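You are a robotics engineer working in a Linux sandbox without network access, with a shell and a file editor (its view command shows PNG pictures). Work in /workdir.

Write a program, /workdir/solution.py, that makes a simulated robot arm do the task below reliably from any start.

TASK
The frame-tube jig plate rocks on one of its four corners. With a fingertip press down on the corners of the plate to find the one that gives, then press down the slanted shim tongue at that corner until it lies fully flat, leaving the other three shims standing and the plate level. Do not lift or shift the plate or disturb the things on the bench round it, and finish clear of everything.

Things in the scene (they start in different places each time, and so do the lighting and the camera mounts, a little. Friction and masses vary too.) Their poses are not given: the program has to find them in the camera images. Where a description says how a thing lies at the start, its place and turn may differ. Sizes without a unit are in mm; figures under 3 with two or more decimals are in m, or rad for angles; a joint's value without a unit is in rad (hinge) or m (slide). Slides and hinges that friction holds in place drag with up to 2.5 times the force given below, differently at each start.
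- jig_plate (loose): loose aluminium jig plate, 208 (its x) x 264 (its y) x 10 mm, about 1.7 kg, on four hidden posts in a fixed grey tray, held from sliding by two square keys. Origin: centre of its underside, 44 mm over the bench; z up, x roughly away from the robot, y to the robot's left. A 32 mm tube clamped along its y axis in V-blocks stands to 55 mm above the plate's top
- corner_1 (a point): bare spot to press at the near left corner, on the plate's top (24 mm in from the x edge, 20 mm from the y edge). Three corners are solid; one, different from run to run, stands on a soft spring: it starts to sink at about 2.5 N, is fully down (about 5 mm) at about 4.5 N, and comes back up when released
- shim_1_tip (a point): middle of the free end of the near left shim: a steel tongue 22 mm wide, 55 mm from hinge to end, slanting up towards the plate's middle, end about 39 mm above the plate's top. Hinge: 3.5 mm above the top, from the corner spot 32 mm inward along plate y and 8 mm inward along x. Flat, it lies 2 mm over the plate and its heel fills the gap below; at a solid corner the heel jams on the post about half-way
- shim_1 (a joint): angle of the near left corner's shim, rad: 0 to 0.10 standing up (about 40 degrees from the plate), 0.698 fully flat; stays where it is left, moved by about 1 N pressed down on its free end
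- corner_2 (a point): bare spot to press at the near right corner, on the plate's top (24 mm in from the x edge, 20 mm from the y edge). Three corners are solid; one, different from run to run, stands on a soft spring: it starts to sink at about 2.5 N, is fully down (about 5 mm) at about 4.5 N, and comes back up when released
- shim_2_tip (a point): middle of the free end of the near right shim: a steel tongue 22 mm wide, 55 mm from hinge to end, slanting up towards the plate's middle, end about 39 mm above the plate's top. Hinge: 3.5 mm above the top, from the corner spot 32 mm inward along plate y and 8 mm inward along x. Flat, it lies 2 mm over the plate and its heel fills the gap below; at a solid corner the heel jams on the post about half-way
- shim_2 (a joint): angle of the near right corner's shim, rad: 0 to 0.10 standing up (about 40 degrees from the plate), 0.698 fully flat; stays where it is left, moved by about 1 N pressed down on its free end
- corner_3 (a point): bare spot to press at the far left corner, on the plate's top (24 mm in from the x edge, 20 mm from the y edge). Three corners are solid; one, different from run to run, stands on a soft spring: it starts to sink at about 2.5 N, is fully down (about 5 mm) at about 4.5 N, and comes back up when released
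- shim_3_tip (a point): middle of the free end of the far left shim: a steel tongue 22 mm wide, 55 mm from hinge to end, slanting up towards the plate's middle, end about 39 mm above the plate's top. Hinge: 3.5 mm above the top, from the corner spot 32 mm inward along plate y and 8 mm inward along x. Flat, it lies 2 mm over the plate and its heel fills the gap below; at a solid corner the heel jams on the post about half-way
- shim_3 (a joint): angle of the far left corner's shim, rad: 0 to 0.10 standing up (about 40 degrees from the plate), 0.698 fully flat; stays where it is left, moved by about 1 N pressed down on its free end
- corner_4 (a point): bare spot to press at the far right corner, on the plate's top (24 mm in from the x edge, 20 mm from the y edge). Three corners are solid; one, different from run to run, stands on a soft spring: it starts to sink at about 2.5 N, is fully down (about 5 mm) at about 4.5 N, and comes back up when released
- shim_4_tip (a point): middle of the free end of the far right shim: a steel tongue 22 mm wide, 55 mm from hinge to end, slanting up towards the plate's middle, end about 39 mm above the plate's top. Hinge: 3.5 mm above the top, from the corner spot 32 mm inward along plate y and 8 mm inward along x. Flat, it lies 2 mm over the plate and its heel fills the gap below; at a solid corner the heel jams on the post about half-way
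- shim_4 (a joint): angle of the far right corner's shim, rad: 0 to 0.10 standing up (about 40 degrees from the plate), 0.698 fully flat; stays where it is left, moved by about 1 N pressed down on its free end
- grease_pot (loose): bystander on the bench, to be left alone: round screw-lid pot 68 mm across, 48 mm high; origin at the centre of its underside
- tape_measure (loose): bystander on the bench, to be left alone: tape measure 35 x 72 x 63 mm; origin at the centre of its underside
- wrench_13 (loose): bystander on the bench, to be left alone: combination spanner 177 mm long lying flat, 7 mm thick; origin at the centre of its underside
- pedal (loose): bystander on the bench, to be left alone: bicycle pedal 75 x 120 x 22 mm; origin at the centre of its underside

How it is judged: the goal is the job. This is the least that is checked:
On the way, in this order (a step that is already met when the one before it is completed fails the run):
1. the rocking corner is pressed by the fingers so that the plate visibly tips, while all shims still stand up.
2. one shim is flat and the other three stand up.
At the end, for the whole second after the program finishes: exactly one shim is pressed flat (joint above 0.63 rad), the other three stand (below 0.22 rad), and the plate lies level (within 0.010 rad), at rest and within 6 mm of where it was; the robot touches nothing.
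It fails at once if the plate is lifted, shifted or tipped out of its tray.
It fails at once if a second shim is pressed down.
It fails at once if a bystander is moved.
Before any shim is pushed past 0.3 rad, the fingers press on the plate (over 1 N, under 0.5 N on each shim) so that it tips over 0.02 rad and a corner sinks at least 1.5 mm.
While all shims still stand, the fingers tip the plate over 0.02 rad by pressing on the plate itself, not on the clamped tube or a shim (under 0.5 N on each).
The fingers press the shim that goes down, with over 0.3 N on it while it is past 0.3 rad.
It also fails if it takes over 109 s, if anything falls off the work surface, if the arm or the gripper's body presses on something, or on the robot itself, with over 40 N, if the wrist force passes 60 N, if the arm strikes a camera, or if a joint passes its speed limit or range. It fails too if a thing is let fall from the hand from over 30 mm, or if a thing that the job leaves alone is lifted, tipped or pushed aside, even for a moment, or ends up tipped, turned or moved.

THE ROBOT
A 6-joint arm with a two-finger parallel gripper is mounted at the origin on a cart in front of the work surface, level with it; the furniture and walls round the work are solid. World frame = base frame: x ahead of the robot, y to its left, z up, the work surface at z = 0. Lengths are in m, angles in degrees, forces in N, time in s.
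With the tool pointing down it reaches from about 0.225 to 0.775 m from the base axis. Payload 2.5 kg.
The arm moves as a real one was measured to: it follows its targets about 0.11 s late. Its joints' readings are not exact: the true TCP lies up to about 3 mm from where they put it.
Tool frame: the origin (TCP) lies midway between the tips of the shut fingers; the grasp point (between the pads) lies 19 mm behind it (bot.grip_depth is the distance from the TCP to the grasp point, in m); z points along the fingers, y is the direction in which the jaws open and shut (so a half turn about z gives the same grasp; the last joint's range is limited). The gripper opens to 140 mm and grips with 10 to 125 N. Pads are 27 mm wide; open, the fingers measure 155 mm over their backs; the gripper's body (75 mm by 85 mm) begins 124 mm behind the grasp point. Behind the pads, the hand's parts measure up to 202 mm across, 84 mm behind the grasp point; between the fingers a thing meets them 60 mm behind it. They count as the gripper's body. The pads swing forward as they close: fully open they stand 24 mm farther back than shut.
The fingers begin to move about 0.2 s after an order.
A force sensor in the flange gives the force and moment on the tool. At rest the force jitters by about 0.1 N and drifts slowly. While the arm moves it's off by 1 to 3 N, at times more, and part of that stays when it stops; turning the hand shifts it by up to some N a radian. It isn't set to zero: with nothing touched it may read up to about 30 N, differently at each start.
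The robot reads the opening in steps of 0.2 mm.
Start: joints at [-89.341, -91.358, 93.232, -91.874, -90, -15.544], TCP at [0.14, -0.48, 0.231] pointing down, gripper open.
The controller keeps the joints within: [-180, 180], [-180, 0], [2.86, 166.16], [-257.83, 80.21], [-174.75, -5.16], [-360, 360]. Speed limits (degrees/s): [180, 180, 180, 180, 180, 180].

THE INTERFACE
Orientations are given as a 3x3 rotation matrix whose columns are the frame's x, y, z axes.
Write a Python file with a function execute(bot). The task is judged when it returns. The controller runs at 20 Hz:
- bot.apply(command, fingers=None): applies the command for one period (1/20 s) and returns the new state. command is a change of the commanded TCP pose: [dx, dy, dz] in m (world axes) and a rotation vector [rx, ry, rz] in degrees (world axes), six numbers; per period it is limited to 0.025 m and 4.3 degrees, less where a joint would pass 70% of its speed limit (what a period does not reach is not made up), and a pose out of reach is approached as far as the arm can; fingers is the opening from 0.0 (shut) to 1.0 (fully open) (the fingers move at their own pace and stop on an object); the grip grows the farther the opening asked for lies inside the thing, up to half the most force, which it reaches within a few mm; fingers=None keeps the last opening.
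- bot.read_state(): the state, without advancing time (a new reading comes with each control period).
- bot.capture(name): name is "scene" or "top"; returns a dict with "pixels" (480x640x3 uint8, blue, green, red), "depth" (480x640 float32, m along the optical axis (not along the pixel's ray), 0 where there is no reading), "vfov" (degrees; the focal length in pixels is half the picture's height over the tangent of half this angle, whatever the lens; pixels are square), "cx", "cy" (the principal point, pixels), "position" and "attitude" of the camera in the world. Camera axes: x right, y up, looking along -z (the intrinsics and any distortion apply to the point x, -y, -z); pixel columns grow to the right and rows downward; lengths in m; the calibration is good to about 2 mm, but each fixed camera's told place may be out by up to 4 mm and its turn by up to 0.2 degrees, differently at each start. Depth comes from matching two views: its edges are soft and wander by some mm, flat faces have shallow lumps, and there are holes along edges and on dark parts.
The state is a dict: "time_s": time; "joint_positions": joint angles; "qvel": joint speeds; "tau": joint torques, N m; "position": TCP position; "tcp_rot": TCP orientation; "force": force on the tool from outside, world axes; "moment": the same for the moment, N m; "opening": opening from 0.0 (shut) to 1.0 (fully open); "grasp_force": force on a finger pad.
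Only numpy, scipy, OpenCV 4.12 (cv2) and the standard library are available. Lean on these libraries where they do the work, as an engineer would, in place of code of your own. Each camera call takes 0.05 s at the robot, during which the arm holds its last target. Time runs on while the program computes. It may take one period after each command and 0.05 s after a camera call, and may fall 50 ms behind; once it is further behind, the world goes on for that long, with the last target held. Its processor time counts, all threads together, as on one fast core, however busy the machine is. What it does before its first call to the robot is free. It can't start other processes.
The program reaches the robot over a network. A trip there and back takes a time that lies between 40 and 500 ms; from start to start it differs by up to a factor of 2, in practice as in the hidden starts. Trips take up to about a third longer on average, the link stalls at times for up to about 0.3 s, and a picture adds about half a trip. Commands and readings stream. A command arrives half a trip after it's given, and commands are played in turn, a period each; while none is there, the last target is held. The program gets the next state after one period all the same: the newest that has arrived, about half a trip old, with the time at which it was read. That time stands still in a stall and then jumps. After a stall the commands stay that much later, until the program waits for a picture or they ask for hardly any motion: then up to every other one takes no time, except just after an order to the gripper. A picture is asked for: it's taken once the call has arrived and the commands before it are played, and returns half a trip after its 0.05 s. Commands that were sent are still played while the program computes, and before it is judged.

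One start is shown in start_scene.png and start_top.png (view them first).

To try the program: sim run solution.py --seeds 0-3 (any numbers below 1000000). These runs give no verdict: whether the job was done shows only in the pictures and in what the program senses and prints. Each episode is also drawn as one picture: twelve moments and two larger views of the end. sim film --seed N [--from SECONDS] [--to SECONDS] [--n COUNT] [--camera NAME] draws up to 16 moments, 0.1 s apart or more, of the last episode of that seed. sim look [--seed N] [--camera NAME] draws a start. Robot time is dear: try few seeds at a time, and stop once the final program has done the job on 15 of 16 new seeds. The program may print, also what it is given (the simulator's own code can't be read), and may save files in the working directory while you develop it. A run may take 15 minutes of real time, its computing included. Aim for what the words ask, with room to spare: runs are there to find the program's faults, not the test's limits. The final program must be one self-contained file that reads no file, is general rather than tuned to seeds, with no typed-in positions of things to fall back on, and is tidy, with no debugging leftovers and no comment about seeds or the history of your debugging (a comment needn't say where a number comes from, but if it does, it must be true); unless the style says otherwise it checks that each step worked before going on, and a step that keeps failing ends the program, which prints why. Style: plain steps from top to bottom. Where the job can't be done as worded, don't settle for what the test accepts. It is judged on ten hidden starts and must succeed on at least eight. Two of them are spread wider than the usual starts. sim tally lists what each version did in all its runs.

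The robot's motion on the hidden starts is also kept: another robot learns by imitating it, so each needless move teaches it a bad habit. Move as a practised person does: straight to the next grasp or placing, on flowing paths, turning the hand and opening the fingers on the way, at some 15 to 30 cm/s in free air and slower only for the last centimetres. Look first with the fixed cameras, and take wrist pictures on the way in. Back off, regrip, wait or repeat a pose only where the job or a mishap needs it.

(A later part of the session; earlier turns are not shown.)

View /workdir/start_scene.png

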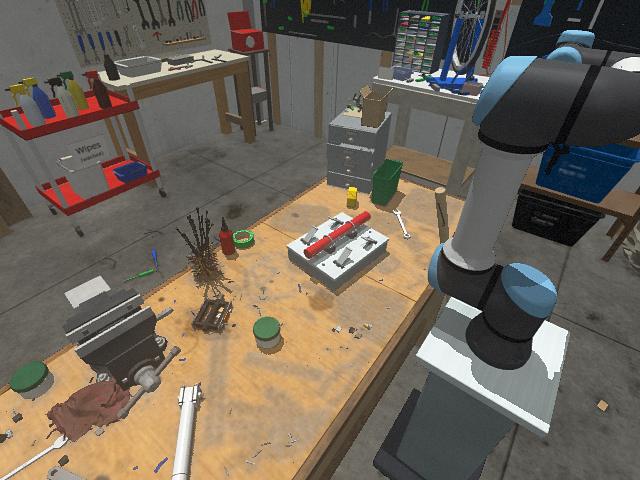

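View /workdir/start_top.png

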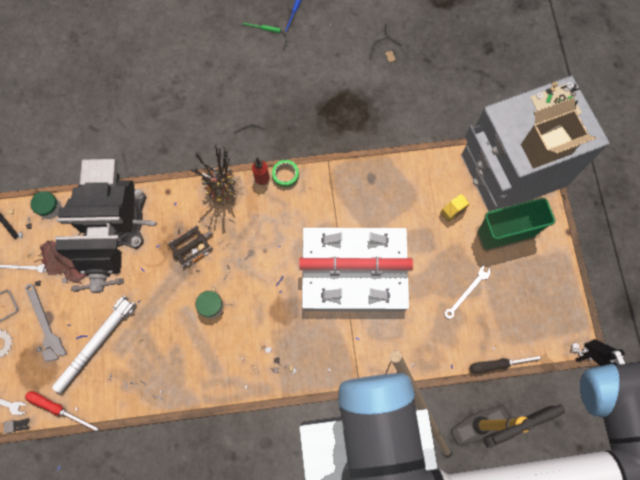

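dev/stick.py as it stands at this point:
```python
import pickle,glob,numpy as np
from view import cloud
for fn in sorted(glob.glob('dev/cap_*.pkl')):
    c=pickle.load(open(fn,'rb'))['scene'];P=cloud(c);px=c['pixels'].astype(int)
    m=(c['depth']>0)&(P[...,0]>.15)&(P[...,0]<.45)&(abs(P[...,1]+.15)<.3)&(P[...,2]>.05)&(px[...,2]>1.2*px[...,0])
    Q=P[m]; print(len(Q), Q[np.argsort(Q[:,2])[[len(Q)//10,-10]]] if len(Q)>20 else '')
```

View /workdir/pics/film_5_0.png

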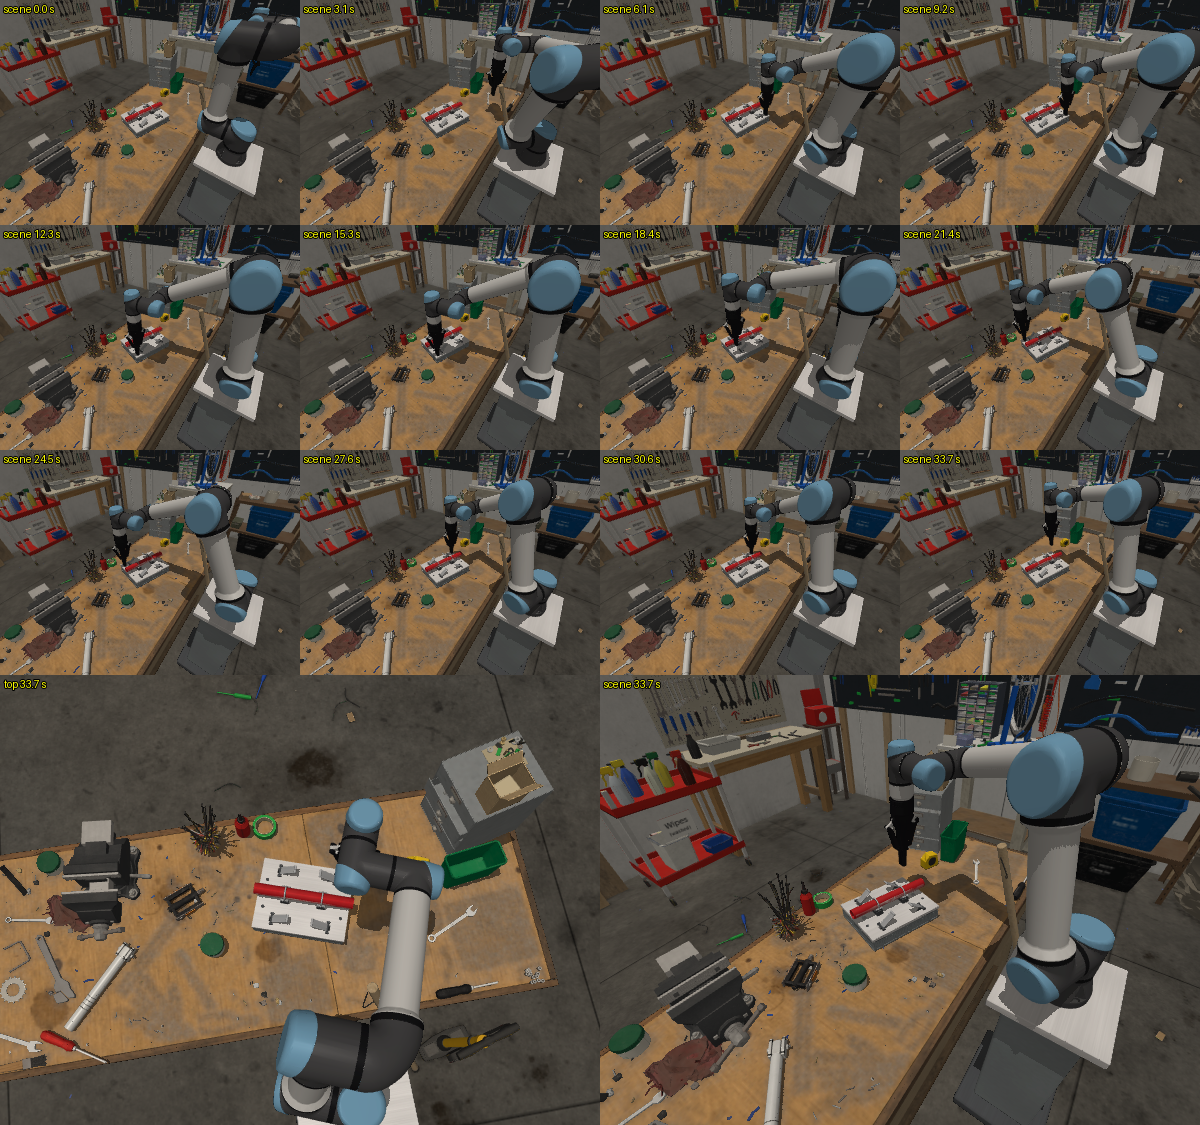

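```bash
cd /workdir; cat > solution.py <<'E'
"""Find the jig plate's rocking corner by touch, then press that corner's shim flat."""
import cv2
import numpy as np
from scipy import ndimage, optimize
from scipy.spatial.transform import Rotation

PERIOD = 0.05
UP = np.array([0.0, 0.0, 1.0])

# The plate, in its own frame (m).
PLATE_TOP = 0.054                       # over the bench
PLATE_HALF = np.array([0.104, 0.132])
CORNER_SPOT = np.array([0.080, 0.112])
SHIM_HINGE = np.array([0.072, 0.080])
SHIM_TIP_HEIGHT = 0.039                 # standing, over the plate's top
SHIM_FLAT_HEIGHT = 0.005                # upper face when flat
CORNERS = [("near right", (-1, -1)), ("near left", (-1, 1)),
           ("far left", (1, 1)), ("far right", (1, -1))]

# Moving and pressing (m, s, N).
TRAVEL_SPEED = 0.18                     # mean; the peak is 1.5 times this
STROKE_SPEED = 0.04
CREEP_SPEED = 0.008
LEAD = 0.0008                           # how far a target may lie inside something solid
ARM_STIFFNESS = 20e3
HEIGHT_DOUBT_UNTOUCHED = 0.003
HEIGHT_DOUBT_TOUCHED = 0.0003
TOUCH_FORCE = 1.6
SPRING_FORCE = 2.3
FIRM_FORCE = 8.0
FULL_SINK = 0.004


class Failure(Exception):
    """A step did not work; the message says why."""


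# ---------------------------------------------------------------- seeing

def turn(angle):
    return np.array([[np.cos(angle), -np.sin(angle)], [np.sin(angle), np.cos(angle)]])


def focal_length(view):
    return view["depth"].shape[0] / 2 / np.tan(np.radians(view["vfov"]) / 2)


def point_cloud(view):
    depth, f = view["depth"], focal_length(view)
    row, col = np.indices(depth.shape)
    local = np.dstack([(col - view["cx"]) / f * depth, (view["cy"] - row) / f * depth, -depth])
    return local @ view["attitude"].T + view["position"]


def project(view, points):
    local = (points - view["position"]) @ view["attitude"]
    scale = focal_length(view) / -local[..., 2]
    return view["cx"] + local[..., 0] * scale, view["cy"] - local[..., 1] * scale


def find_plate(view):
    """Rough pose (x, y, yaw) and apparent height of the plate-sized grey patch, or None."""
    points = point_cloud(view)
    height = points[..., 2] - PLATE_TOP
    _, saturation, value = cv2.split(cv2.cvtColor(view["pixels"], cv2.COLOR_BGR2HSV))
    blue, green, red = cv2.split(view["pixels"].astype(np.float32))
    near = (view["depth"] > 0) & (np.hypot(points[..., 0], points[..., 1]) < 1.0)
    face = near & (np.abs(height) < 0.015) & (saturation < 85) & (value > 70)
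    tube = near & (height > 0) & (height < 0.075) & (red > 1.6 * np.maximum(green, blue))
    kernel = np.ones((7, 7), np.uint8)
    mask = cv2.morphologyEx((face | tube).astype(np.uint8), cv2.MORPH_CLOSE, kernel)
    count, labels = cv2.connectedComponents(cv2.morphologyEx(mask, cv2.MORPH_OPEN, kernel))
    for label in np.flatnonzero(np.bincount(labels[face], minlength=count)[1:] > 1000) + 1:
        patch = points[face & (labels == label)]
        centre, size, angle = cv2.minAreaRect(patch[:, :2].astype(np.float32))
        if np.abs(np.sort(size) - 2 * PLATE_HALF).max() < 0.03:
            yaw = np.radians(angle + (90 if size[0] > size[1] else 0))
            return np.array([*centre, (yaw + np.pi / 2) % np.pi - np.pi / 2]), np.median(patch[:, 2])
    return None


def fit_outline(view, pose, height):
    """Refine the pose on the plate's bright-to-dark outline; None if that does not fit."""
    along = np.linspace(-0.9, 0.9, 40)[:, None]
    sides = np.array([[1.0, 0.0], [-1.0, 0.0], [0.0, 1.0], [0.0, -1.0]])
    outline = np.vstack([(side + along * side[::-1]) * PLATE_HALF for side in sides])
    normals = np.repeat(sides, len(along), axis=0)
    lever = outline[:, 0] * normals[:, 1] - outline[:, 1] * normals[:, 0]
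    model = np.column_stack([normals, lever, np.ones(len(outline))])    # shift, turn, blur
    blue = view["pixels"][..., 0].astype(np.float32)
    for reach in (0.016, 0.008, 0.005):
        offsets = np.arange(-reach, reach, 0.0005)
        samples = (outline[:, None] + normals[:, None] * offsets[:, None]) @ turn(pose[2]).T + pose[:2]
        col, row = project(view, np.dstack([samples, np.full(samples.shape[:2], height)]))
        profiles = ndimage.map_coordinates(blue, [row, col], order=1, mode="nearest")
        edges = offsets[ndimage.gaussian_filter1d(profiles, 3, axis=1, order=1).argmin(axis=1)]
        fit = optimize.least_squares(lambda x: model @ x - edges, np.zeros(4), lambda x: model.copy(),
                                     loss="cauchy", f_scale=0.0015)
        pose = pose + [*turn(pose[2]) @ fit.x[:2], fit.x[2]]
    fits = np.mean(np.abs(fit.fun) < 0.002) > 0.65 and abs(fit.x[3]) < 0.003
    return pose if fits else None


def locate_plate(bot):
    """Plate pose (x, y, yaw), averaged over the cameras so their mounting errors partly cancel."""
    for _ in range(3):
        poses = []
        for camera in ("top", "scene"):
            view = bot.capture(camera)
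            rough = find_plate(view)
            pose = fit_outline(view, *rough) if rough else None
            if pose is not None:
                poses.append(pose)
        if poses and np.all(np.ptp(poses, axis=0) < [0.02, 0.02, 0.05]):
            return np.mean(poses, axis=0)
    raise Failure("the cameras do not show the plate clearly")


def on_plate(pose, xy, z):
    """World point at plate coordinates xy and world height z."""
    return np.array([*turn(pose[2]) @ xy + pose[:2], z])


# ---------------------------------------------------------------- moving

class Arm:
    """Streams targets with the fingers shut, and keeps the heights and forces read back."""

    def __init__(self, bot):
        self.bot = bot
        self.state = bot.read_state()
        self.target = np.array(self.state["position"])
        self.readings = []

    def step(self, target, rotation=(0.0, 0.0, 0.0)):
        last_time = self.state["time_s"]
        self.state = self.bot.apply([*(target - self.target), *rotation], fingers=0.0)
        self.target = target
        if self.state["time_s"] > last_time:
            self.readings.append((self.state["position"][2], self.state["force"][2]))

    def glide(self, via_1, via_2, end, speed=TRAVEL_SPEED, rotation=np.zeros(3)):
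        """Follow a Bezier curve, easing in and out and turning the hand on the way."""
        u = np.linspace(0, 1, 200)[:, None]
        curve = ((1 - u) ** 3 * self.target + 3 * u * (1 - u) ** 2 * via_1
                 + 3 * u ** 2 * (1 - u) * via_2 + u ** 3 * end)
        arc = np.r_[0, np.cumsum(np.linalg.norm(np.diff(curve, axis=0), axis=1))]
        t = np.linspace(0, 1, max(14, round(arc[-1] / speed / PERIOD)) + 1)
        distance = arc[-1] * t ** 2 * (3 - 2 * t)
        path = np.column_stack([np.interp(distance, arc, axis) for axis in curve.T])
        turning = np.minimum(t / 0.85, 1)
        for point, share in zip(path[1:], np.diff(turning ** 2 * (3 - 2 * turning))):
            self.step(point, rotation * share)

    def hop(self, end, rise):
        """Leave straight up and arrive straight down, passing 3/4 of `rise` high."""
        self.glide(self.target + rise * UP, end + rise * UP, end)

    def creep(self, surface, lead=LEAD):
        """One period of slow descent, to at most `lead` below the highest the surface can be.

        The readings come late, so it is this limit, not the force, that keeps a press gentle.
        """
        floor = min(surface, self.state["position"][2]) - lead
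        self.step(self.target - np.clip(self.target[2] - floor, 0, CREEP_SPEED * PERIOD) * UP)

    def loads(self, free_height):
        """Heights and upward forces of this descent, zeroed on its last readings in free air."""
        height, force = np.array(self.readings).T
        free = np.flatnonzero(height > free_height)[-8:]
        return height[free[0]:], force[free[0]:] - np.median(force[free])

    def settle(self):
        """Hold the target until the readings show the arm there."""
        for _ in range(60):
            if np.linalg.norm(self.state["position"] - self.target) < 0.003:
                return
            self.step(self.target)
        raise Failure("the arm did not reach its target")

    def withdraw(self):
        """Rise clear of the shims and the tube."""
        end = np.array([*self.target[:2], max(self.target[2], PLATE_TOP + 0.11)])
        self.glide(self.target, end, end)


def approach(arm, pose, end):
    """Swing round the base to `end`, turning the jaws to lie along the plate's y axis."""
    cos, sin = np.cos(pose[2]), np.sin(pose[2])
    hand = np.array([[cos, sin, 0], [sin, -cos, 0], [0, 0, -1]])
    turns = [Rotation.from_matrix(hand * [s, s, 1] @ arm.state["tcp_rot"].T).as_rotvec(degrees=True)
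             for s in (1, -1)]
    tangent = np.cross(UP, arm.target)
    tangent /= np.linalg.norm(tangent)
    via = arm.target + tangent * (tangent @ (end - arm.target)) / 3
    arm.glide(via, end + 0.14 * UP, end, rotation=min(turns, key=np.linalg.norm))
    if arm.state["opening"] > 0.05:
        raise Failure("the fingers did not shut")


# ---------------------------------------------------------------- pressing

def press_corner(arm, surface):
    """Press until the corner is firm or has sunk. Returns (it gave, height of the plate's top)."""
    for _ in range(300):
        height, load = arm.loads(surface)
        now = np.median(load[-3:])
        touch = height[ndimage.median_filter(load, 3, mode="nearest") < TOUCH_FORCE][-1]
        sink = touch - height[-1]
        if height[-1] < surface + 0.001:
            if now > FIRM_FORCE or (sink > FULL_SINK and now > SPRING_FORCE + 1):
                break
        if height[-1] < PLATE_TOP - 0.012:
            raise Failure("the fingertip found no plate under it")
        lead = LEAD + max(now, 0) / ARM_STIFFNESS
        if now > SPRING_FORCE and sink > 0.0005 and now < FIRM_FORCE - 2:
            lead = np.clip(FULL_SINK + 0.0005 - sink, lead, 2 * lead)
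        arm.creep(surface, lead)
    else:
        raise Failure("the press on the corner did not finish")
    # Over the last millimetres a spring pushes back, while above a solid corner there is only air.
    travel = load[(height > height[-1] + 0.0008) & (height < height[-1] + 0.0028)]
    gave = sink > 0.0028 and len(travel) > 0 and np.median(travel) > SPRING_FORCE
    print(f"  sank {sink * 1000:.1f} mm under {now:.1f} N")
    return gave, (touch if gave else height[-1] + 0.0002)


def find_rocking_corner(arm, pose):
    """Press the corners in turn. Returns the signs of the one that gives and the top's height."""
    surface = PLATE_TOP + HEIGHT_DOUBT_UNTOUCHED
    previous = None
    for name, signs in CORNERS:
        above = on_plate(pose, CORNER_SPOT * signs, surface + 0.002)
        if previous is None:
            approach(arm, pose, above)
        else:
            crosses_tube = signs[0] != previous[0]
            arm.hop(above, 0.11 if crosses_tube else 0.09)
        print(f"pressing the {name} corner")
        gave, top = press_corner(arm, surface)
        if np.linalg.norm(arm.state["position"][:2] - above[:2]) > 0.005:
            raise Failure(f"the arm did not reach the {name} corner")
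        if gave:
            print(f"the {name} corner rocks")
            return signs, top
        surface, previous = top + HEIGHT_DOUBT_TOUCHED, signs
    raise Failure("no corner gave")


def flatten_shim(arm, pose, signs, top):
    """Stroke the shim down along the swing of its free end, and check by touch that it is flat."""
    def over_shim(from_hinge, height):
        return on_plate(pose, (SHIM_HINGE - [0, from_hinge]) * signs, top + height)

    flat = top + SHIM_FLAT_HEIGHT
    for _ in range(2):
        start = over_shim(0.032, SHIM_TIP_HEIGHT + 0.005)
        arm.glide(arm.target + 0.05 * UP, over_shim(0.015, 0.075), start)
        arm.glide(over_shim(0.037, 0.033), over_shim(0.041, 0.02),
                  over_shim(0.041, SHIM_FLAT_HEIGHT + 0.0015), STROKE_SPEED)
        for _ in range(200):
            height, load = arm.loads(start[2] - 0.001)
            now = np.median(load[-3:])
            if now > FIRM_FORCE or height[-1] < flat - 0.006:
                break
            arm.creep(flat + HEIGHT_DOUBT_TOUCHED, LEAD + max(now, 0) / ARM_STIFFNESS)
        gap = height[-1] - flat
        print(f"shim pressed to {gap * 1000:.1f} mm from flat under {now:.1f} N")
        if now > FIRM_FORCE and -0.003 < gap < 0.0015:
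            return
    raise Failure("the shim did not come to rest flat")


def execute(bot):
    arm = Arm(bot)
    try:
        pose = locate_plate(bot)
        print(f"plate at ({pose[0]:.3f}, {pose[1]:.3f}), turned {np.degrees(pose[2]):.1f} degrees")
        signs, top = find_rocking_corner(arm, pose)
        flatten_shim(arm, pose, signs, top)
        arm.withdraw()
        arm.settle()
        print("done")
    except Failure as reason:
        print("stopped:", reason)
        if arm.readings:
            arm.withdraw()
E
cat > dev/tail.py <<'E'

import pickle,time
_exec=execute
class Proxy:
    def __init__(s,b): s.b=b; s.log=[]; s.cmd=b.read_state()['position'].copy(); s.caps=[]
    def read_state(s): return s.b.read_state()
    def capture(s,n): c=s.b.capture(n); s.caps.append(c); return c
    def apply(s,c,fingers=None):
        st=s.b.apply(c,fingers); s.cmd=s.cmd+c[:3]; s.log.append([st['time_s'],*s.cmd,*st['position'],*st['force'],st['opening']]); return st
def execute(bot):
    p=Proxy(bot); _exec(p)
    for i in range(20): bot.apply([0]*6)
    end=bot.capture('scene'),bot.capture('top')
    fn='/workdir/dev/log_%d.pkl'%(abs(p.caps[0]['position'][0])*1e6); print(fn)
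    pickle.dump((np.array(p.log),p.caps,end),open(fn,'wb'))
E
cat > dev/chk.py <<'E'
import sys,glob,pickle,time,numpy as np
sys.path.insert(0,'/workdir'); import solution as S
for fn in sorted(glob.glob('dev/cap_*.pkl'))+sorted(glob.glob('dev/log_*.pkl')):
    d=pickle.load(open(fn,'rb')); V=(d['top'],d['scene']) if isinstance(d,dict) else d[1][:2]
    out=[];t=time.time()
    for v in V:
        r=S.find_plate(v); p=S.fit_outline(v,*r) if r else 'norough'
        out.append(np.round(p*[1e3,1e3,57.3],1) if isinstance(p,np.ndarray) else p)
    print(fn,*out,round(time.time()-t,2))
E
python3 dev/chk.py
```

```text
dev/cap_1799217481986.pkl [601.9 128.    4.7] [605.9 124.9   4.6] 0.06
dev/cap_1799217482087.pkl [558.4  43.4 -19.1] [549.2  45.9 -19.1] 0.05
dev/cap_1799217482091.pkl [ 530.3 -120.4    2.5] [ 531.9 -115.4    2.6] 0.03
dev/cap_1799217482147.pkl [596.5 -33.3   5.7] [592.8 -29.5   5.6] 0.04
```

```bash
cd /workdir; cat > dev/pl.py <<'E'
import sys,pickle,numpy as np
np.set_printoptions(precision=1,suppress=True,linewidth=200)
L=pickle.load(open(sys.argv[1],'rb'))[0]
a=int(sys.argv[2]); 
for i,r in list(enumerate(L))[a::int(sys.argv[3])]: print(i,'t%.2f'%r[0],r[1:4]*1e3,r[4:7]*1e3,r[7:10]-L[0,7:10]*[1,1,1],'%.2f'%r[10])
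E
cat solution.py dev/tail.py > dev/t.py; sim run dev/t.py --seeds 0; python3 dev/pl.py dev/log_*.pkl 30 2
```

```text
seed 0: ran (17.51 s)
  peaks (forces smoothed over 0.04 s; joint_speed as a share of its limit): {'wrist_N': 18.82, 'joint_speed': 0.2}
  printed:
    plate at (0.554, 0.045), turned -19.1 degrees
    pressing the near right corner
      sank 0.1 mm under 11.0 N
    pressing the near left corner
      sank 4.1 mm under 5.3 N
    the near left corner rocks
    shim pressed to -0.8 mm from flat under 8.8 N
    done
    /workdir/dev/log_154906.pkl
seed 0 drawn, picture: /workdir/pics/film_6_0.png
1 run
30 t2.47 [ 316.  -285.4  206.8] [ 251.1 -383.6  222.6] [-3.2  0.7 -0.2] 0.00
32 t2.53 [ 329.4 -262.4  202. ] [ 260.7 -370.8  220.9] [-5.7  0.2  0.3] 0.00
34 t2.67 [ 342.4 -239.3  196.7] [ 279.7 -343.6  217. ] [-4.5  0.6 -0.6] 0.00
36 t2.73 [ 354.9 -216.1  190.7] [ 289.1 -329.3  214.7] [-4.2  0.4 -1.4] 0.00
38 t2.86 [ 366.9 -193.3  184.1] [ 306.5 -301.7  209.9] [-5.6  0.   0. ] 0.00
40 t2.96 [ 378.3 -171.   176.9] [ 320.1 -279.   205.5] [-6.  -0.   0.1] 0.00
42 t3.02 [ 389.  -149.5  168.9] [ 327.9 -265.6  202.6] [-6.4 -1.7  0.4] 0.00
44 t3.17 [ 399.  -128.9  160.2] [ 347.3 -230.9  194.5] [-6.8 -0.2 -1. ] 0.00
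46 t3.23 [ 408.1 -109.6  150.8] [ 355.6 -215.6  190.4] [-6.3 -1.1 -1. ] 0.00
48 t3.33 [416.3 -92.  140.6] [ 367.5 -192.8  183.8] [-7.  -0.9 -0.6] 0.00
50 t3.41 [423.5 -76.2 129.6] [ 376.1 -176.1  178.4] [-8.6 -1.2 -0.3] 0.00
52 t3.58 [429.5 -62.7 117.9] [ 393.7 -140.5  165. ] [-8.1 -1.3 -0.6] 0.00
54 t3.63 [434.3 -51.9 105.7] [ 399.4 -128.7  159.8] [-8.6 -1.7 -1.4] 0.00
56 t3.77 [437.7 -44.   93.6] [ 411.3 -103.4  147.1] [-8.3 -2.3  0.3] 0.00
58 t3.84 [439.8 -39.   82.3] [417.2 -90.5 139.2] [-8.8 -1.7 -0. ] 0.00
60 t3.96 [441.  -36.4  72.6] [425.3 -72.7 126.2] [-9.  -1.4 -0.1] 0.00
62 t4.06 [441.4 -35.3  65.2] [430.7 -60.3 114.8] [-8.9 -1.6  0.6] 0.00
64 t4.15 [441.5 -35.1  60.6] [434.7 -51.4 104.2] [-9.1 -1.3 -0.1] 0.00
66 t4.26 [441.5 -35.   59. ] [438.1 -43.4  91.4] [-8.1 -2.7 -0.3] 0.00
68 t4.35 [441.5 -35.   58.2] [439.8 -39.1  81.3] [-9.2 -2.7 -1.4] 0.00
70 t4.47 [441.5 -35.   57.4] [441.  -36.2  70.6] [-8.8 -1.7 -0.5] 0.00
72 t4.53 [441.5 -35.   56.6] [441.2 -35.6  66.5] [-9.  -1.8 -0.1] 0.00
74 t4.67 [441.5 -35.   56.2] [441.4 -35.1  60.4] [-9.6 -2.3 -1.2] 0.00
76 t4.76 [441.5 -35.   56.2] [441.5 -35.   59. ] [-9.1 -2.1 -0.6] 0.00
78 t4.88 [441.5 -35.   56.2] [441.5 -35.   57.9] [-9.3 -2.3 -0.4] 0.00
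80 t4.97 [441.5 -35.   56.2] [441.5 -35.   57.2] [-9.3 -1.9 -0.3] 0.00
82 t5.07 [441.5 -35.   56. ] [441.5 -35.   56.5] [-9.2 -2.3 -0.5] 0.00
84 t5.17 [441.5 -35.   55.5] [441.5 -35.1  56.2] [-9.6 -2.7 -0.2] 0.00
86 t5.23 [441.5 -35.   55.4] [441.5 -35.1  56.2] [-9.3 -2.3  0.1] 0.00
88 t5.37 [441.5 -35.   55.4] [441.5 -35.1  56.2] [-9.  -2.3 -0.1] 0.00
90 t5.46 [441.5 -35.   55.4] [441.5 -35.   56.2] [-9.6 -2.6 -0.1] 0.00
92 t5.57 [441.5 -35.   55.2] [441.5 -35.1  55.8] [-9.4 -2.5 -0.2] 0.00
94 t5.67 [441.5 -35.   54.7] [441.5 -35.   55.5] [-9.  -2.2 -0.2] 0.00
96 t5.77 [441.5 -35.   54.6] [441.5 -35.   55.4] [-9.3 -2.3 -0.5] 0.00
98 t5.83 [441.5 -35.   54.6] [441.5 -35.1  55.4] [-9.4 -2.3 -0.3] 0.00
100 t5.97 [441.5 -35.   54.5] [441.5 -35.1  55.3] [-12.4  -1.2   7.2] 0.00
102 t6.07 [441.5 -35.   54.1] [441.7 -35.1  55.2] [-13.7  -0.9  12.4] 0.00
104 t6.16 [441.5 -35.   57.3] [441.8 -35.2  55.2] [-14.   -0.8  13.2] 0.00
106 t6.25 [442.  -33.6  66.4] [441.8 -35.2  55.2] [-14.2  -0.9  13.7] 0.00
108 t6.35 [443.8 -28.6  79.5] [441.8 -35.2  55.2] [-14.1  -0.7  14.6] 0.00
110 t6.42 [447.6 -17.5  93.7] [441.9 -35.3  55.2] [-15.1  -0.9  17.2] 0.00
112 t6.58 [453.5  -0.5 106.1] [441.5 -34.9  56.5] [-9.5 -1.9 -1.5] 0.00
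114 t6.66 [460.8  20.8 115.3] [441.6 -34.3  61.7] [-8.5 -1.7 -1.1] 0.00
116 t6.77 [469.2  44.8 121.1] [443.  -30.7  73.5] [-9.7 -3.4 -1.5] 0.00
118 t6.86 [477.9  70.2 123.4] [445.7 -23.3  86. ] [-9.4 -2.8  0.2] 0.00
120 t6.97 [486.7  95.6 122.2] [451.2  -8.2 100.3] [-9.7 -3.  -0.2] 0.00
122 t7.07 [495.1 119.8 117.4] [457.9  10.9 110.9] [-9.7 -2.6  0.2] 0.00
124 t7.17 [502.6 141.4 108.9] [465.8  33.5 118.3] [-8.8 -1.3  1.3] 0.00
126 t7.25 [508.6 158.7  97.1] [472.9  54.  121.9] [-9.6 -2.7 -1.1] 0.00
128 t7.37 [512.5 170.   83.1] [483.1  83.5 122.7] [-8.8 -1.7  0.4] 0.00
130 t7.47 [514.3 175.2  70. ] [492.3 110.2 119.2] [-8.9 -1.5  0.2] 0.00
132 t7.56 [514.8 176.5  61. ] [497.9 126.9 114.5] [-8.9 -2.   0.4] 0.00
134 t7.63 [514.8 176.6  57.7] [502.6 140.4 108.7] [-9.5 -1.7  0.2] 0.00
136 t7.75 [514.8 176.6  56.9] [509.1 159.3  95.2] [-9.1 -1.5  0.2] 0.00
138 t7.86 [514.8 176.6  56.1] [512.7 170.4  80.4] [-8.  -1.6  0.5] 0.00
140 t7.97 [514.8 176.6  55.3] [514.2 175.1  67.6] [-9.2 -2.  -0.5] 0.00
142 t8.07 [514.8 176.6  54.9] [514.5 176.4  60.1] [-8.4 -1.1 -0.9] 0.00
144 t8.18 [514.8 176.6  54.9] [514.7 176.6  57.6] [-8.9 -1.7 -0.2] 0.00
146 t8.25 [514.8 176.6  54.9] [514.8 176.6  56.9] [-9.3 -2.5  0.5] 0.00
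148 t8.36 [514.8 176.6  54.9] [514.8 176.6  56. ] [-9.3 -2.7  0.4] 0.00
150 t8.46 [514.8 176.6  54.8] [514.8 176.6  55.3] [-10.4  -2.1   3.1] 0.00
152 t8.57 [514.8 176.6  54.2] [514.8 176.6  55.1] [-10.6  -2.1   3.4] 0.00
154 t8.68 [514.8 176.6  54.1] [514.8 176.6  55.1] [-10.9  -2.3   3.2] 0.00
156 t8.77 [514.8 176.6  53.7] [514.8 176.6  55.1] [-10.8  -2.2   3.2] 0.00
158 t8.86 [514.8 176.6  53.1] [514.8 176.6  55. ] [-10.9  -2.3   3.4] 0.00
160 t8.97 [514.8 176.6  52.8] [514.8 176.7  54.6] [-11.4  -2.4   3.9] 0.00
162 t9.06 [514.8 176.6  52.5] [514.8 176.7  54.4] [-11.6  -2.2   3.9] 0.00
164 t9.12 [514.8 176.6  52.2] [514.8 176.7  54.2] [-11.6  -2.6   3.8] 0.00
166 t9.22 [514.8 176.6  52. ] [514.8 176.7  53.7] [-11.7  -2.5   4.5] 0.00
168 t9.36 [514.8 176.6  51.5] [514.8 176.7  53.2] [-11.6  -1.5   4.6] 0.00
170 t9.45 [514.8 176.6  51.1] [514.8 176.7  52.9] [-11.8  -1.8   4.6] 0.00
172 t9.56 [514.8 176.6  51.1] [514.8 176.7  52.6] [-11.5  -1.6   4.8] 0.00
174 t9.66 [514.8 176.6  51.1] [514.8 176.7  52.4] [-12.   -2.3   4.9] 0.00
176 t9.78 [514.8 176.6  51.1] [514.8 176.8  51.9] [-12.2  -2.2   5.2] 0.00
178 t9.88 [514.8 176.6  50.6] [514.8 176.8  51.5] [-11.9  -1.8   5.3] 0.00
180 t9.95 [514.8 176.4  56.6] [514.8 176.8  51.4] [-11.9  -2.    5.9] 0.00
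182 t10.07 [514.3 173.7  71.8] [514.8 176.8  51.3] [-12.4  -2.2   6. ] 0.00
184 t10.17 [512.8 165.   90.8] [514.8 176.8  51.3] [-12.5  -2.    5.9] 0.00
186 t10.26 [509.8 149.  106.9] [514.7 176.8  51.3] [-11.9  -2.1   4.8] 0.00
188 t10.33 [505.7 129.4 112. ] [514.7 176.6  53.6] [-9.4 -1.5  2.5] -0.00
190 t10.47 [502.5 116.7 104.5] [514.1 173.8  68.9] [-8.6 -1.4 -0.6] 0.00
192 t10.53 [501.4 113.5  99.6] [513.7 170.6  78.4] [-8.7 -1.5 -0.8] 0.00
194 t10.67 [501.3 113.1  98.5] [511.2 154.7 100.6] [-7.9 -1.4  1.6] 0.00
196 t10.75 [500.9 111.9  95.5] [508.4 139.8 108.9] [-9.6 -2.7  1.9] 0.00
198 t10.85 [500.3 110.2  91.1] [504.8 123.9 108.1] [-9.7 -3.5 -0.4] 0.00
200 t10.96 [499.7 108.5  85.7] [502.2 115.8 102.3] [-8.6 -2.5 -1.4] 0.00
202 t11.07 [499.2 107.   79.8] [501.5 113.6  99.5] [-9.  -1.9 -0.5] 0.00
204 t11.15 [498.8 106.   74. ] [501.2 112.7  97.6] [-9.5 -2.  -0.7] 0.00
206 t11.27 [498.6 105.3  68.7] [500.7 111.1  93.5] [-9.8 -1.9  0.1] 0.00
208 t11.37 [498.5 105.1  64.7] [500.2 109.5  88.7] [-9.5 -1.3  1.6] -0.00
210 t11.47 [498.5 105.   62.4] [499.6 107.7  82.7] [-9.2 -2.6  0.9] 0.00
212 t11.53 [498.5 105.   61.7] [499.3 106.9  79.3] [-9.5 -2.8  2.8] 0.00
214 t11.66 [498.5 105.   60.9] [498.9 105.6  72.2] [-9.3 -3.5  2.5] 0.00
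216 t11.77 [498.5 105.   60.1] [498.7 105.   67.1] [-9.4 -3.8  1.6] 0.00
218 t11.85 [498.5 105.   60. ] [498.6 104.9  64.3] [-9.1 -4.   1.4] 0.00
220 t11.97 [498.5 105.   60. ] [498.6 104.8  62.4] [-8.7 -3.4  1.2] 0.00
222 t12.07 [498.5 105.   60. ] [498.6 104.8  61.4] [-9.  -3.5  1.2] 0.00
224 t12.17 [498.5 105.   60. ] [498.6 104.8  60.7] [-9.1 -3.6  1.1] 0.00
226 t12.25 [498.5 105.   59.5] [498.6 104.8  60.3] [-9.8 -3.3  3.6] 0.00
228 t12.33 [498.5 105.   59.2] [498.6 104.8  60.2] [-10.1  -3.1   4. ] 0.00
230 t12.47 [498.5 105.   59.2] [498.6 104.8  60.2] [-10.6  -3.2   4.2] 0.00
232 t12.55 [498.5 105.   59.2] [498.6 104.8  60.2] [-10.4  -3.4   4. ] 0.00
234 t12.67 [498.5 105.   59.2] [498.6 104.8  60. ] [-11.2  -3.3   4.7] 0.00
236 t12.78 [498.5 105.   58.8] [498.7 104.8  59.8] [-12.4  -3.    8.4] 0.00
238 t12.82 [498.5 105.   60.1] [498.7 104.8  59.8] [-12.4  -3.1   8.8] 0.00
240 t12.95 [498.5 105.   71. ] [498.7 104.8  59.7] [-12.9  -3.1   9.4] 0.00
242 t13.06 [498.5 105.   89.3] [498.7 104.8  59.7] [-13.   -3.3  10.7] 0.00
244 t13.17 [498.5 105.  111.3] [498.8 104.8  59.5] [-13.3  -2.5  13.5] 0.00
246 t13.27 [498.5 105.  133.3] [498.5 104.9  61.1] [-9.5 -1.9 -1.3] 0.00
248 t13.35 [498.5 105.  151.6] [498.3 105.   65.4] [-9.  -2.  -1.4] 0.00
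250 t13.43 [498.5 105.  162.5] [498.2 105.   75.5] [-9.8 -1.6 -1.1] 0.00
252 t13.57 [498.5 105.  164. ] [498.6 105.  103. ] [-8.6 -2.7 -1.1] 0.00
254 t13.66 [498.5 105.  164. ] [498.8 105.  119.6] [-9.1 -2.1 -0.7] 0.00
256 t13.73 [498.5 105.  164. ] [498.7 105.  133.9] [-8.7 -1.8 -0. ] 0.00
258 t13.86 [498.5 105.  164. ] [498.9 105.  154.3] [-9.6 -1.9  1. ] 0.00
260 t13.97 [498.5 105.  164. ] [498.8 105.  162.5] [-10.2  -1.9   0.8] 0.00
```

```bash
cd /workdir; cat > dev/end.py <<'E'
import sys,pickle,numpy as np,cv2
sys.path.insert(0,'/workdir'); import solution as S
T=[]
for fn in sys.argv[1:]:
    L,caps,end=pickle.load(open(fn,'rb')); r=S.find_plate(caps[0]); p=r[0]; ims=[]
    for v in(caps[1],end[0]):
        u,w=S.project(v,np.array([p[0],p[1],.06])); u=int(u);w=int(w)
        ims.append(cv2.resize(v['pixels'][w-55:w+50,u-70:u+70],None,fx=3.3,fy=3.3,interpolation=cv2.INTER_CUBIC))
    im=np.hstack(ims); cv2.putText(im,fn,(5,15),0,.5,(255,255,0)); T.append(im)
    # before/after outline fit in the same camera
    a=S.fit_outline(caps[1],p,.054); b=S.fit_outline(end[0],p,.054)
    print(fn,'shift',None if a is None or b is None else np.round((b-a)*[1e3,1e3,57.3],1))
if len(T)%2: T.append(T[0]*0)
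cv2.imwrite('dev/end.png',np.vstack([np.hstack(T[i:i+2]) for i in range(0,len(T),2)]))
E
python3 dev/end.py dev/log_*.pkl; sim film --seed 0 --from 9 --to 13.5 --n 12
```

View /workdir/dev/end.png

```text
dev/log_154906.pkl shift [ 0.3 -0.  -0. ]
picture: /workdir/pics/part_0_0.png
```

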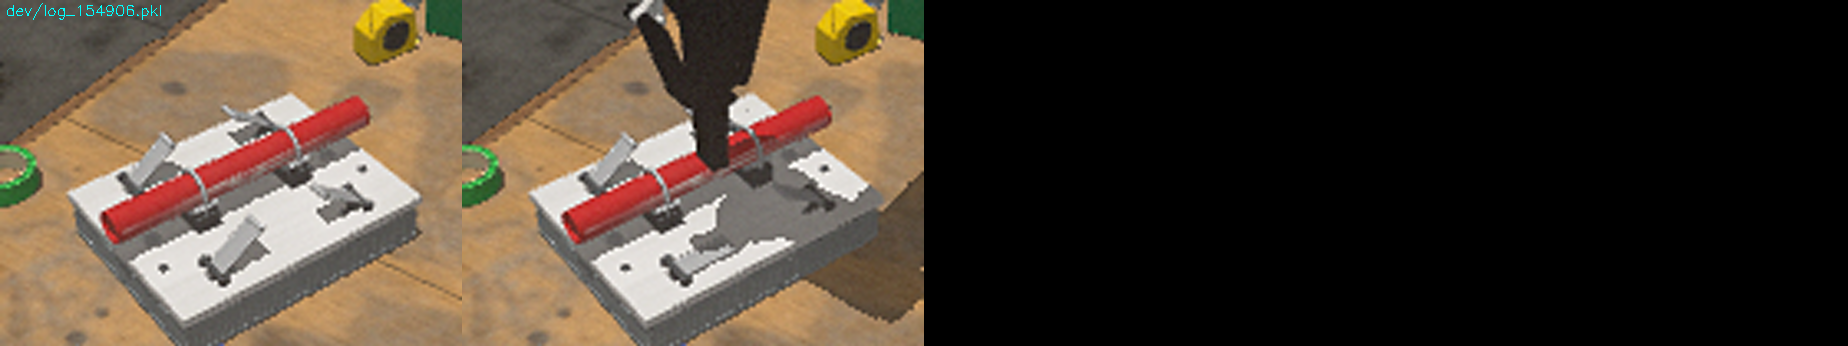

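```bash
cd /workdir; python3 - <<'E'
s=open('solution.py').read()
def rep(a,b):
    global s
    assert s.count(a)==1,a
    s=s.replace(a,b)
rep('''TRAVEL_SPEED = 0.18                     # mean; the peak is 1.5 times this''','''TRAVEL_SPEED = 0.18                     # mean; the peak is about 1.5 times this''')
rep('''LEAD = 0.0008                           # how far a target may lie inside something solid
ARM_STIFFNESS = 20e3
HEIGHT_DOUBT_UNTOUCHED = 0.003
HEIGHT_DOUBT_TOUCHED = 0.0003
TOUCH_FORCE = 1.6
SPRING_FORCE = 2.3
FIRM_FORCE = 8.0
FULL_SINK = 0.004
''','''LEAD = 0.0008                           # how far a target may lie inside something solid
ARM_STIFFNESS = 25e3                    # N/m
HEIGHT_DOUBT_UNTOUCHED = 0.003          # how much higher the plate may seem to the arm
HEIGHT_DOUBT_TOUCHED = 0.0004
TOUCH_FORCE = 1.6
SPRING_FORCE = 2.3                      # the soft corner pushes back with more than this
FIRM_FORCE = 8.0                        # more than the spring or a shim's hinge can hold
SPRING_TRAVEL = 0.0045                  # a little short of the soft corner's stop
''')
rep('''        self.readings = []
''','''        self.speed = 0.0
        self.readings = []
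''')
rep('''        self.target = target
''','''        self.speed = np.linalg.norm(target - self.target) / PERIOD
        self.target = target
''')
rep('''speed=TRAVEL_SPEED, rotation=np.zeros(3)):
        """Follow a Bezier curve, easing in and out and turning the hand on the way."""''','''speed=TRAVEL_SPEED, end_speed=CREEP_SPEED, rotation=np.zeros(3)):
        """Follow a Bezier curve, easing down to `end_speed` and turning the hand on the way."""''')
rep('''        t = np.linspace(0, 1, max(14, round(arc[-1] / speed / PERIOD)) + 1)
        distance = arc[-1] * t ** 2 * (3 - 2 * t)
''','''        steps = max(16, round(arc[-1] / speed / PERIOD))
        t, duration = np.linspace(0, 1, steps + 1), steps * PERIOD
        distance = CubicHermiteSpline([0, duration], [0, arc[-1]], [self.speed, end_speed])(t * duration)
''')
rep('from scipy.spatial','from scipy.interpolate import CubicHermiteSpline\nfrom scipy.spatial')
rep('''    def creep(self, surface, lead=LEAD):
        """One period of slow descent, to at most `lead` below the highest the surface can be.
''','''    def creep(self, surface, load, lead=LEAD):
        """One period of slow descent, to at most `lead` below the highest the surface can be.
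''')
rep('''        floor = min(surface, self.state["position"][2]) - lead
''','''        flex = np.clip(load, 0, FIRM_FORCE) / ARM_STIFFNESS
        floor = min(surface, self.state["position"][2]) - flex - lead
''')
rep('''        free = np.flatnonzero(height > free_height)[-8:]
''','''        descending = np.diff(height, prepend=height[0]) < -0.0001
        free = np.flatnonzero(descending & (height > free_height))[-8:]
''')
rep("self.glide(self.target, end, end)","self.glide(self.target, end, end, end_speed=0.0)")
a=s.index('def press_corner'); b=s.index('def execute')
s=s[:a]+'''def press_corner(arm, surface):
    """Press until firm. Returns the verdict (solid, soft or unclear) and the height of first touch."""
    for _ in range(400):
        height, load = arm.loads(surface)
        smooth = ndimage.median_filter(load, 3, mode="nearest")
        now = np.median(load[-3:])
        last_free = np.flatnonzero(smooth < TOUCH_FORCE)[-1]
        touch = height[min(last_free + 1, len(height) - 1)]
        sink = touch - height[-1]
        if now > FIRM_FORCE and height[-1] < surface + 0.02:
            break
        if height[-1] < PLATE_TOP - 0.012:
            raise Failure("the fingertip found no plate under it")
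        on_spring = now > SPRING_FORCE and sink > 0.0005 and height[-1] < surface - 0.001
        arm.creep(surface, now, np.clip(SPRING_TRAVEL - sink, LEAD, 2 * LEAD) if on_spring else LEAD)
    else:
        raise Failure("the press on the corner never became firm")
    if height[-1] > surface + 0.002:
        raise Failure("the fingertip met something above the plate")

    # Over the last millimetres a spring pushes back, while above a solid corner there is only air.
    last_stretch = load[(height > height[-1] + 0.0008) & (height < height[-1] + 0.003)]
    pushes_back = len(last_stretch) > 0 and np.median(last_stretch) > SPRING_FORCE
    if pushes_back and sink > 0.003:
        verdict = "soft"
    elif not pushes_back and sink < 0.0015:
        verdict = "solid"
    else:
        verdict = "unclear"
    print(f"  sank {sink * 1000:.1f} mm under {now:.1f} N: {verdict}")
    return verdict, touch


def find_rocking_corner(arm, pose):
    """Press the corners in turn. Returns the signs of the one that gives and the top's height."""
    surface = PLATE_TOP + HEIGHT_DOUBT_UNTOUCHED
    previous = None
    for name, signs in CORNERS:
        above = on_plate(pose, CORNER_SPOT * signs, surface + 0.002)
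        if previous is None:
            approach(arm, pose, above)
        else:
            crosses_tube = signs[0] != previous[0]
            arm.hop(above, 0.11 if crosses_tube else 0.09)

        print(f"pressing the {name} corner")
        verdict, top = press_corner(arm, surface)
        if verdict == "unclear":
            arm.hop(above, 0.015)
            arm.settle()
            verdict, top = press_corner(arm, surface)
        if verdict == "unclear":
            raise Failure(f"cannot tell whether the {name} corner gives")
        if np.linalg.norm(arm.state["position"][:2] - above[:2]) > 0.005:
            raise Failure(f"the arm did not reach the {name} corner")
        if verdict == "soft":
            return signs, top
        surface, previous = top + HEIGHT_DOUBT_TOUCHED, signs
    raise Failure("no corner gave")


def flatten_shim(arm, pose, signs, top):
    """Stroke the shim down along the swing of its free end, and check by touch that it is flat."""
    def over_shim(from_hinge, height):
        return on_plate(pose, (SHIM_HINGE - [0, from_hinge]) * signs, top + height)

    flat = top + SHIM_FLAT_HEIGHT
    start = over_shim(0.032, SHIM_TIP_HEIGHT + 0.005)
    end = over_shim(0.041, SHIM_FLAT_HEIGHT + 0.002)
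    for _ in range(2):
        arm.glide(arm.target + 0.05 * UP, over_shim(0.015, 0.075), start, 0.14, STROKE_SPEED)
        arm.glide(over_shim(0.038, 0.033), end + 0.012 * UP, end, STROKE_SPEED)
        for _ in range(200):
            height, load = arm.loads(start[2] - 0.001)
            now = np.median(load[-3:])
            if (now > FIRM_FORCE and height[-1] < start[2] - 0.01) or height[-1] < flat - 0.006:
                break
            arm.creep(flat + HEIGHT_DOUBT_TOUCHED, now)
        gap = height[-1] - flat
        print(f"shim pressed to {gap * 1000:.1f} mm from flat under {now:.1f} N")
        if now > FIRM_FORCE and -0.003 < gap < 0.0015:
            return
    raise Failure("the shim did not come to rest flat")


'''+s[b:]
open('solution.py','w').write(s)
E
rm dev/log_*; cat solution.py dev/tail.py > dev/t.py; sim run dev/t.py --seeds 1-4; python3 dev/chk.py|tail -4; python3 dev/end.py dev/log_*.pkl
```

View /workdir/dev/end.png

```text
seed 1: ran (25.27 s)
  peaks (forces smoothed over 0.04 s; joint_speed as a share of its limit): {'wrist_N': 15.58, 'joint_speed': 0.27}
  printed:
    plate at (0.604, 0.126), turned 4.7 degrees
    pressing the near right corner
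      sank 0.1 mm under 8.9 N: solid
    pressing the near left corner
      sank 0.1 mm under 8.4 N: solid
    pressing the far left corner
      sank 0.1 mm under 9.8 N: solid
    pressing the far right corner
      sank 5.0 mm under 8.5 N: soft
    shim pressed to -0.8 mm from flat under 9.0 N
    done
    /workdir/dev/log_157156.pkl
seed 2: ran (18.52 s)
  peaks (forces smoothed over 0.04 s; joint_speed as a share of its limit): {'wrist_N': 16.19, 'joint_speed': 0.17}
  printed:
    plate at (0.595, -0.031), turned 5.7 degrees
    pressing the near right corner
      sank 0.1 mm under 9.7 N: solid
    pressing the near left corner
      sank 5.2 mm under 8.0 N: soft
    shim pressed to -0.5 mm from flat under 8.1 N
    done
    /workdir/dev/log_141675.pkl
seed 3: ran (16.52 s)
  peaks (forces smoothed over 0.04 s; joint_speed as a share of its limit): {'wrist_N': 14.15, 'joint_speed': 0.17}
  printed:
    plate at (0.531, -0.118), turned 2.6 degrees
    pressing the near right corner
      sank 5.2 mm under 8.6 N: soft
    shim pressed to -0.7 mm from flat under 9.5 N
    done
    /workdir/dev/log_157158.pkl
seed 4: ran (27.16 s)
  peaks (forces smoothed over 0.04 s; joint_speed as a share of its limit): {'wrist_N': 16.87, 'joint_speed': 0.25}
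  printed:
    plate at (0.554, -0.035), turned 5.8 degrees
    pressing the near right corner
      sank 0.1 mm under 11.6 N: solid
    pressing the near left corner
      sank 0.0 mm under 8.5 N: solid
    pressing the far left corner
      sank 0.0 mm under 8.1 N: solid
    pressing the far right corner
      sank 4.9 mm under 8.0 N: soft
    shim pressed to -0.5 mm from flat under 8.2 N
    done
    /workdir/dev/log_158936.pkl
seed 1 drawn, picture: /workdir/pics/film_10_1.png
seed 2 drawn, picture: /workdir/pics/film_10_2.png
seed 3 drawn, picture: /workdir/pics/film_10_3.png
seed 4 drawn, picture: /workdir/pics/film_10_4.png
4 run
dev/log_141675.pkl [596.5 -33.3   5.7] [592.8 -29.5   5.6] 0.03
dev/log_157156.pkl [601.9 128.    4.7] [605.9 124.9   4.6] 0.03
dev/log_157158.pkl [ 530.3 -120.4    2.5] [ 531.9 -115.4    2.6] 0.03
dev/log_158936.pkl [550.9 -35.    5.6] [556.7 -34.5   6.1] 0.03
dev/log_141675.pkl shift [ 0.2 -0.2 -0.1]
dev/log_157156.pkl shift [-0.5 -0.1 -0.2]
dev/log_157158.pkl shift [ 0.1 -0.3  0.1]
dev/log_158936.pkl shift [ 0.2 -0.2  0. ]
```

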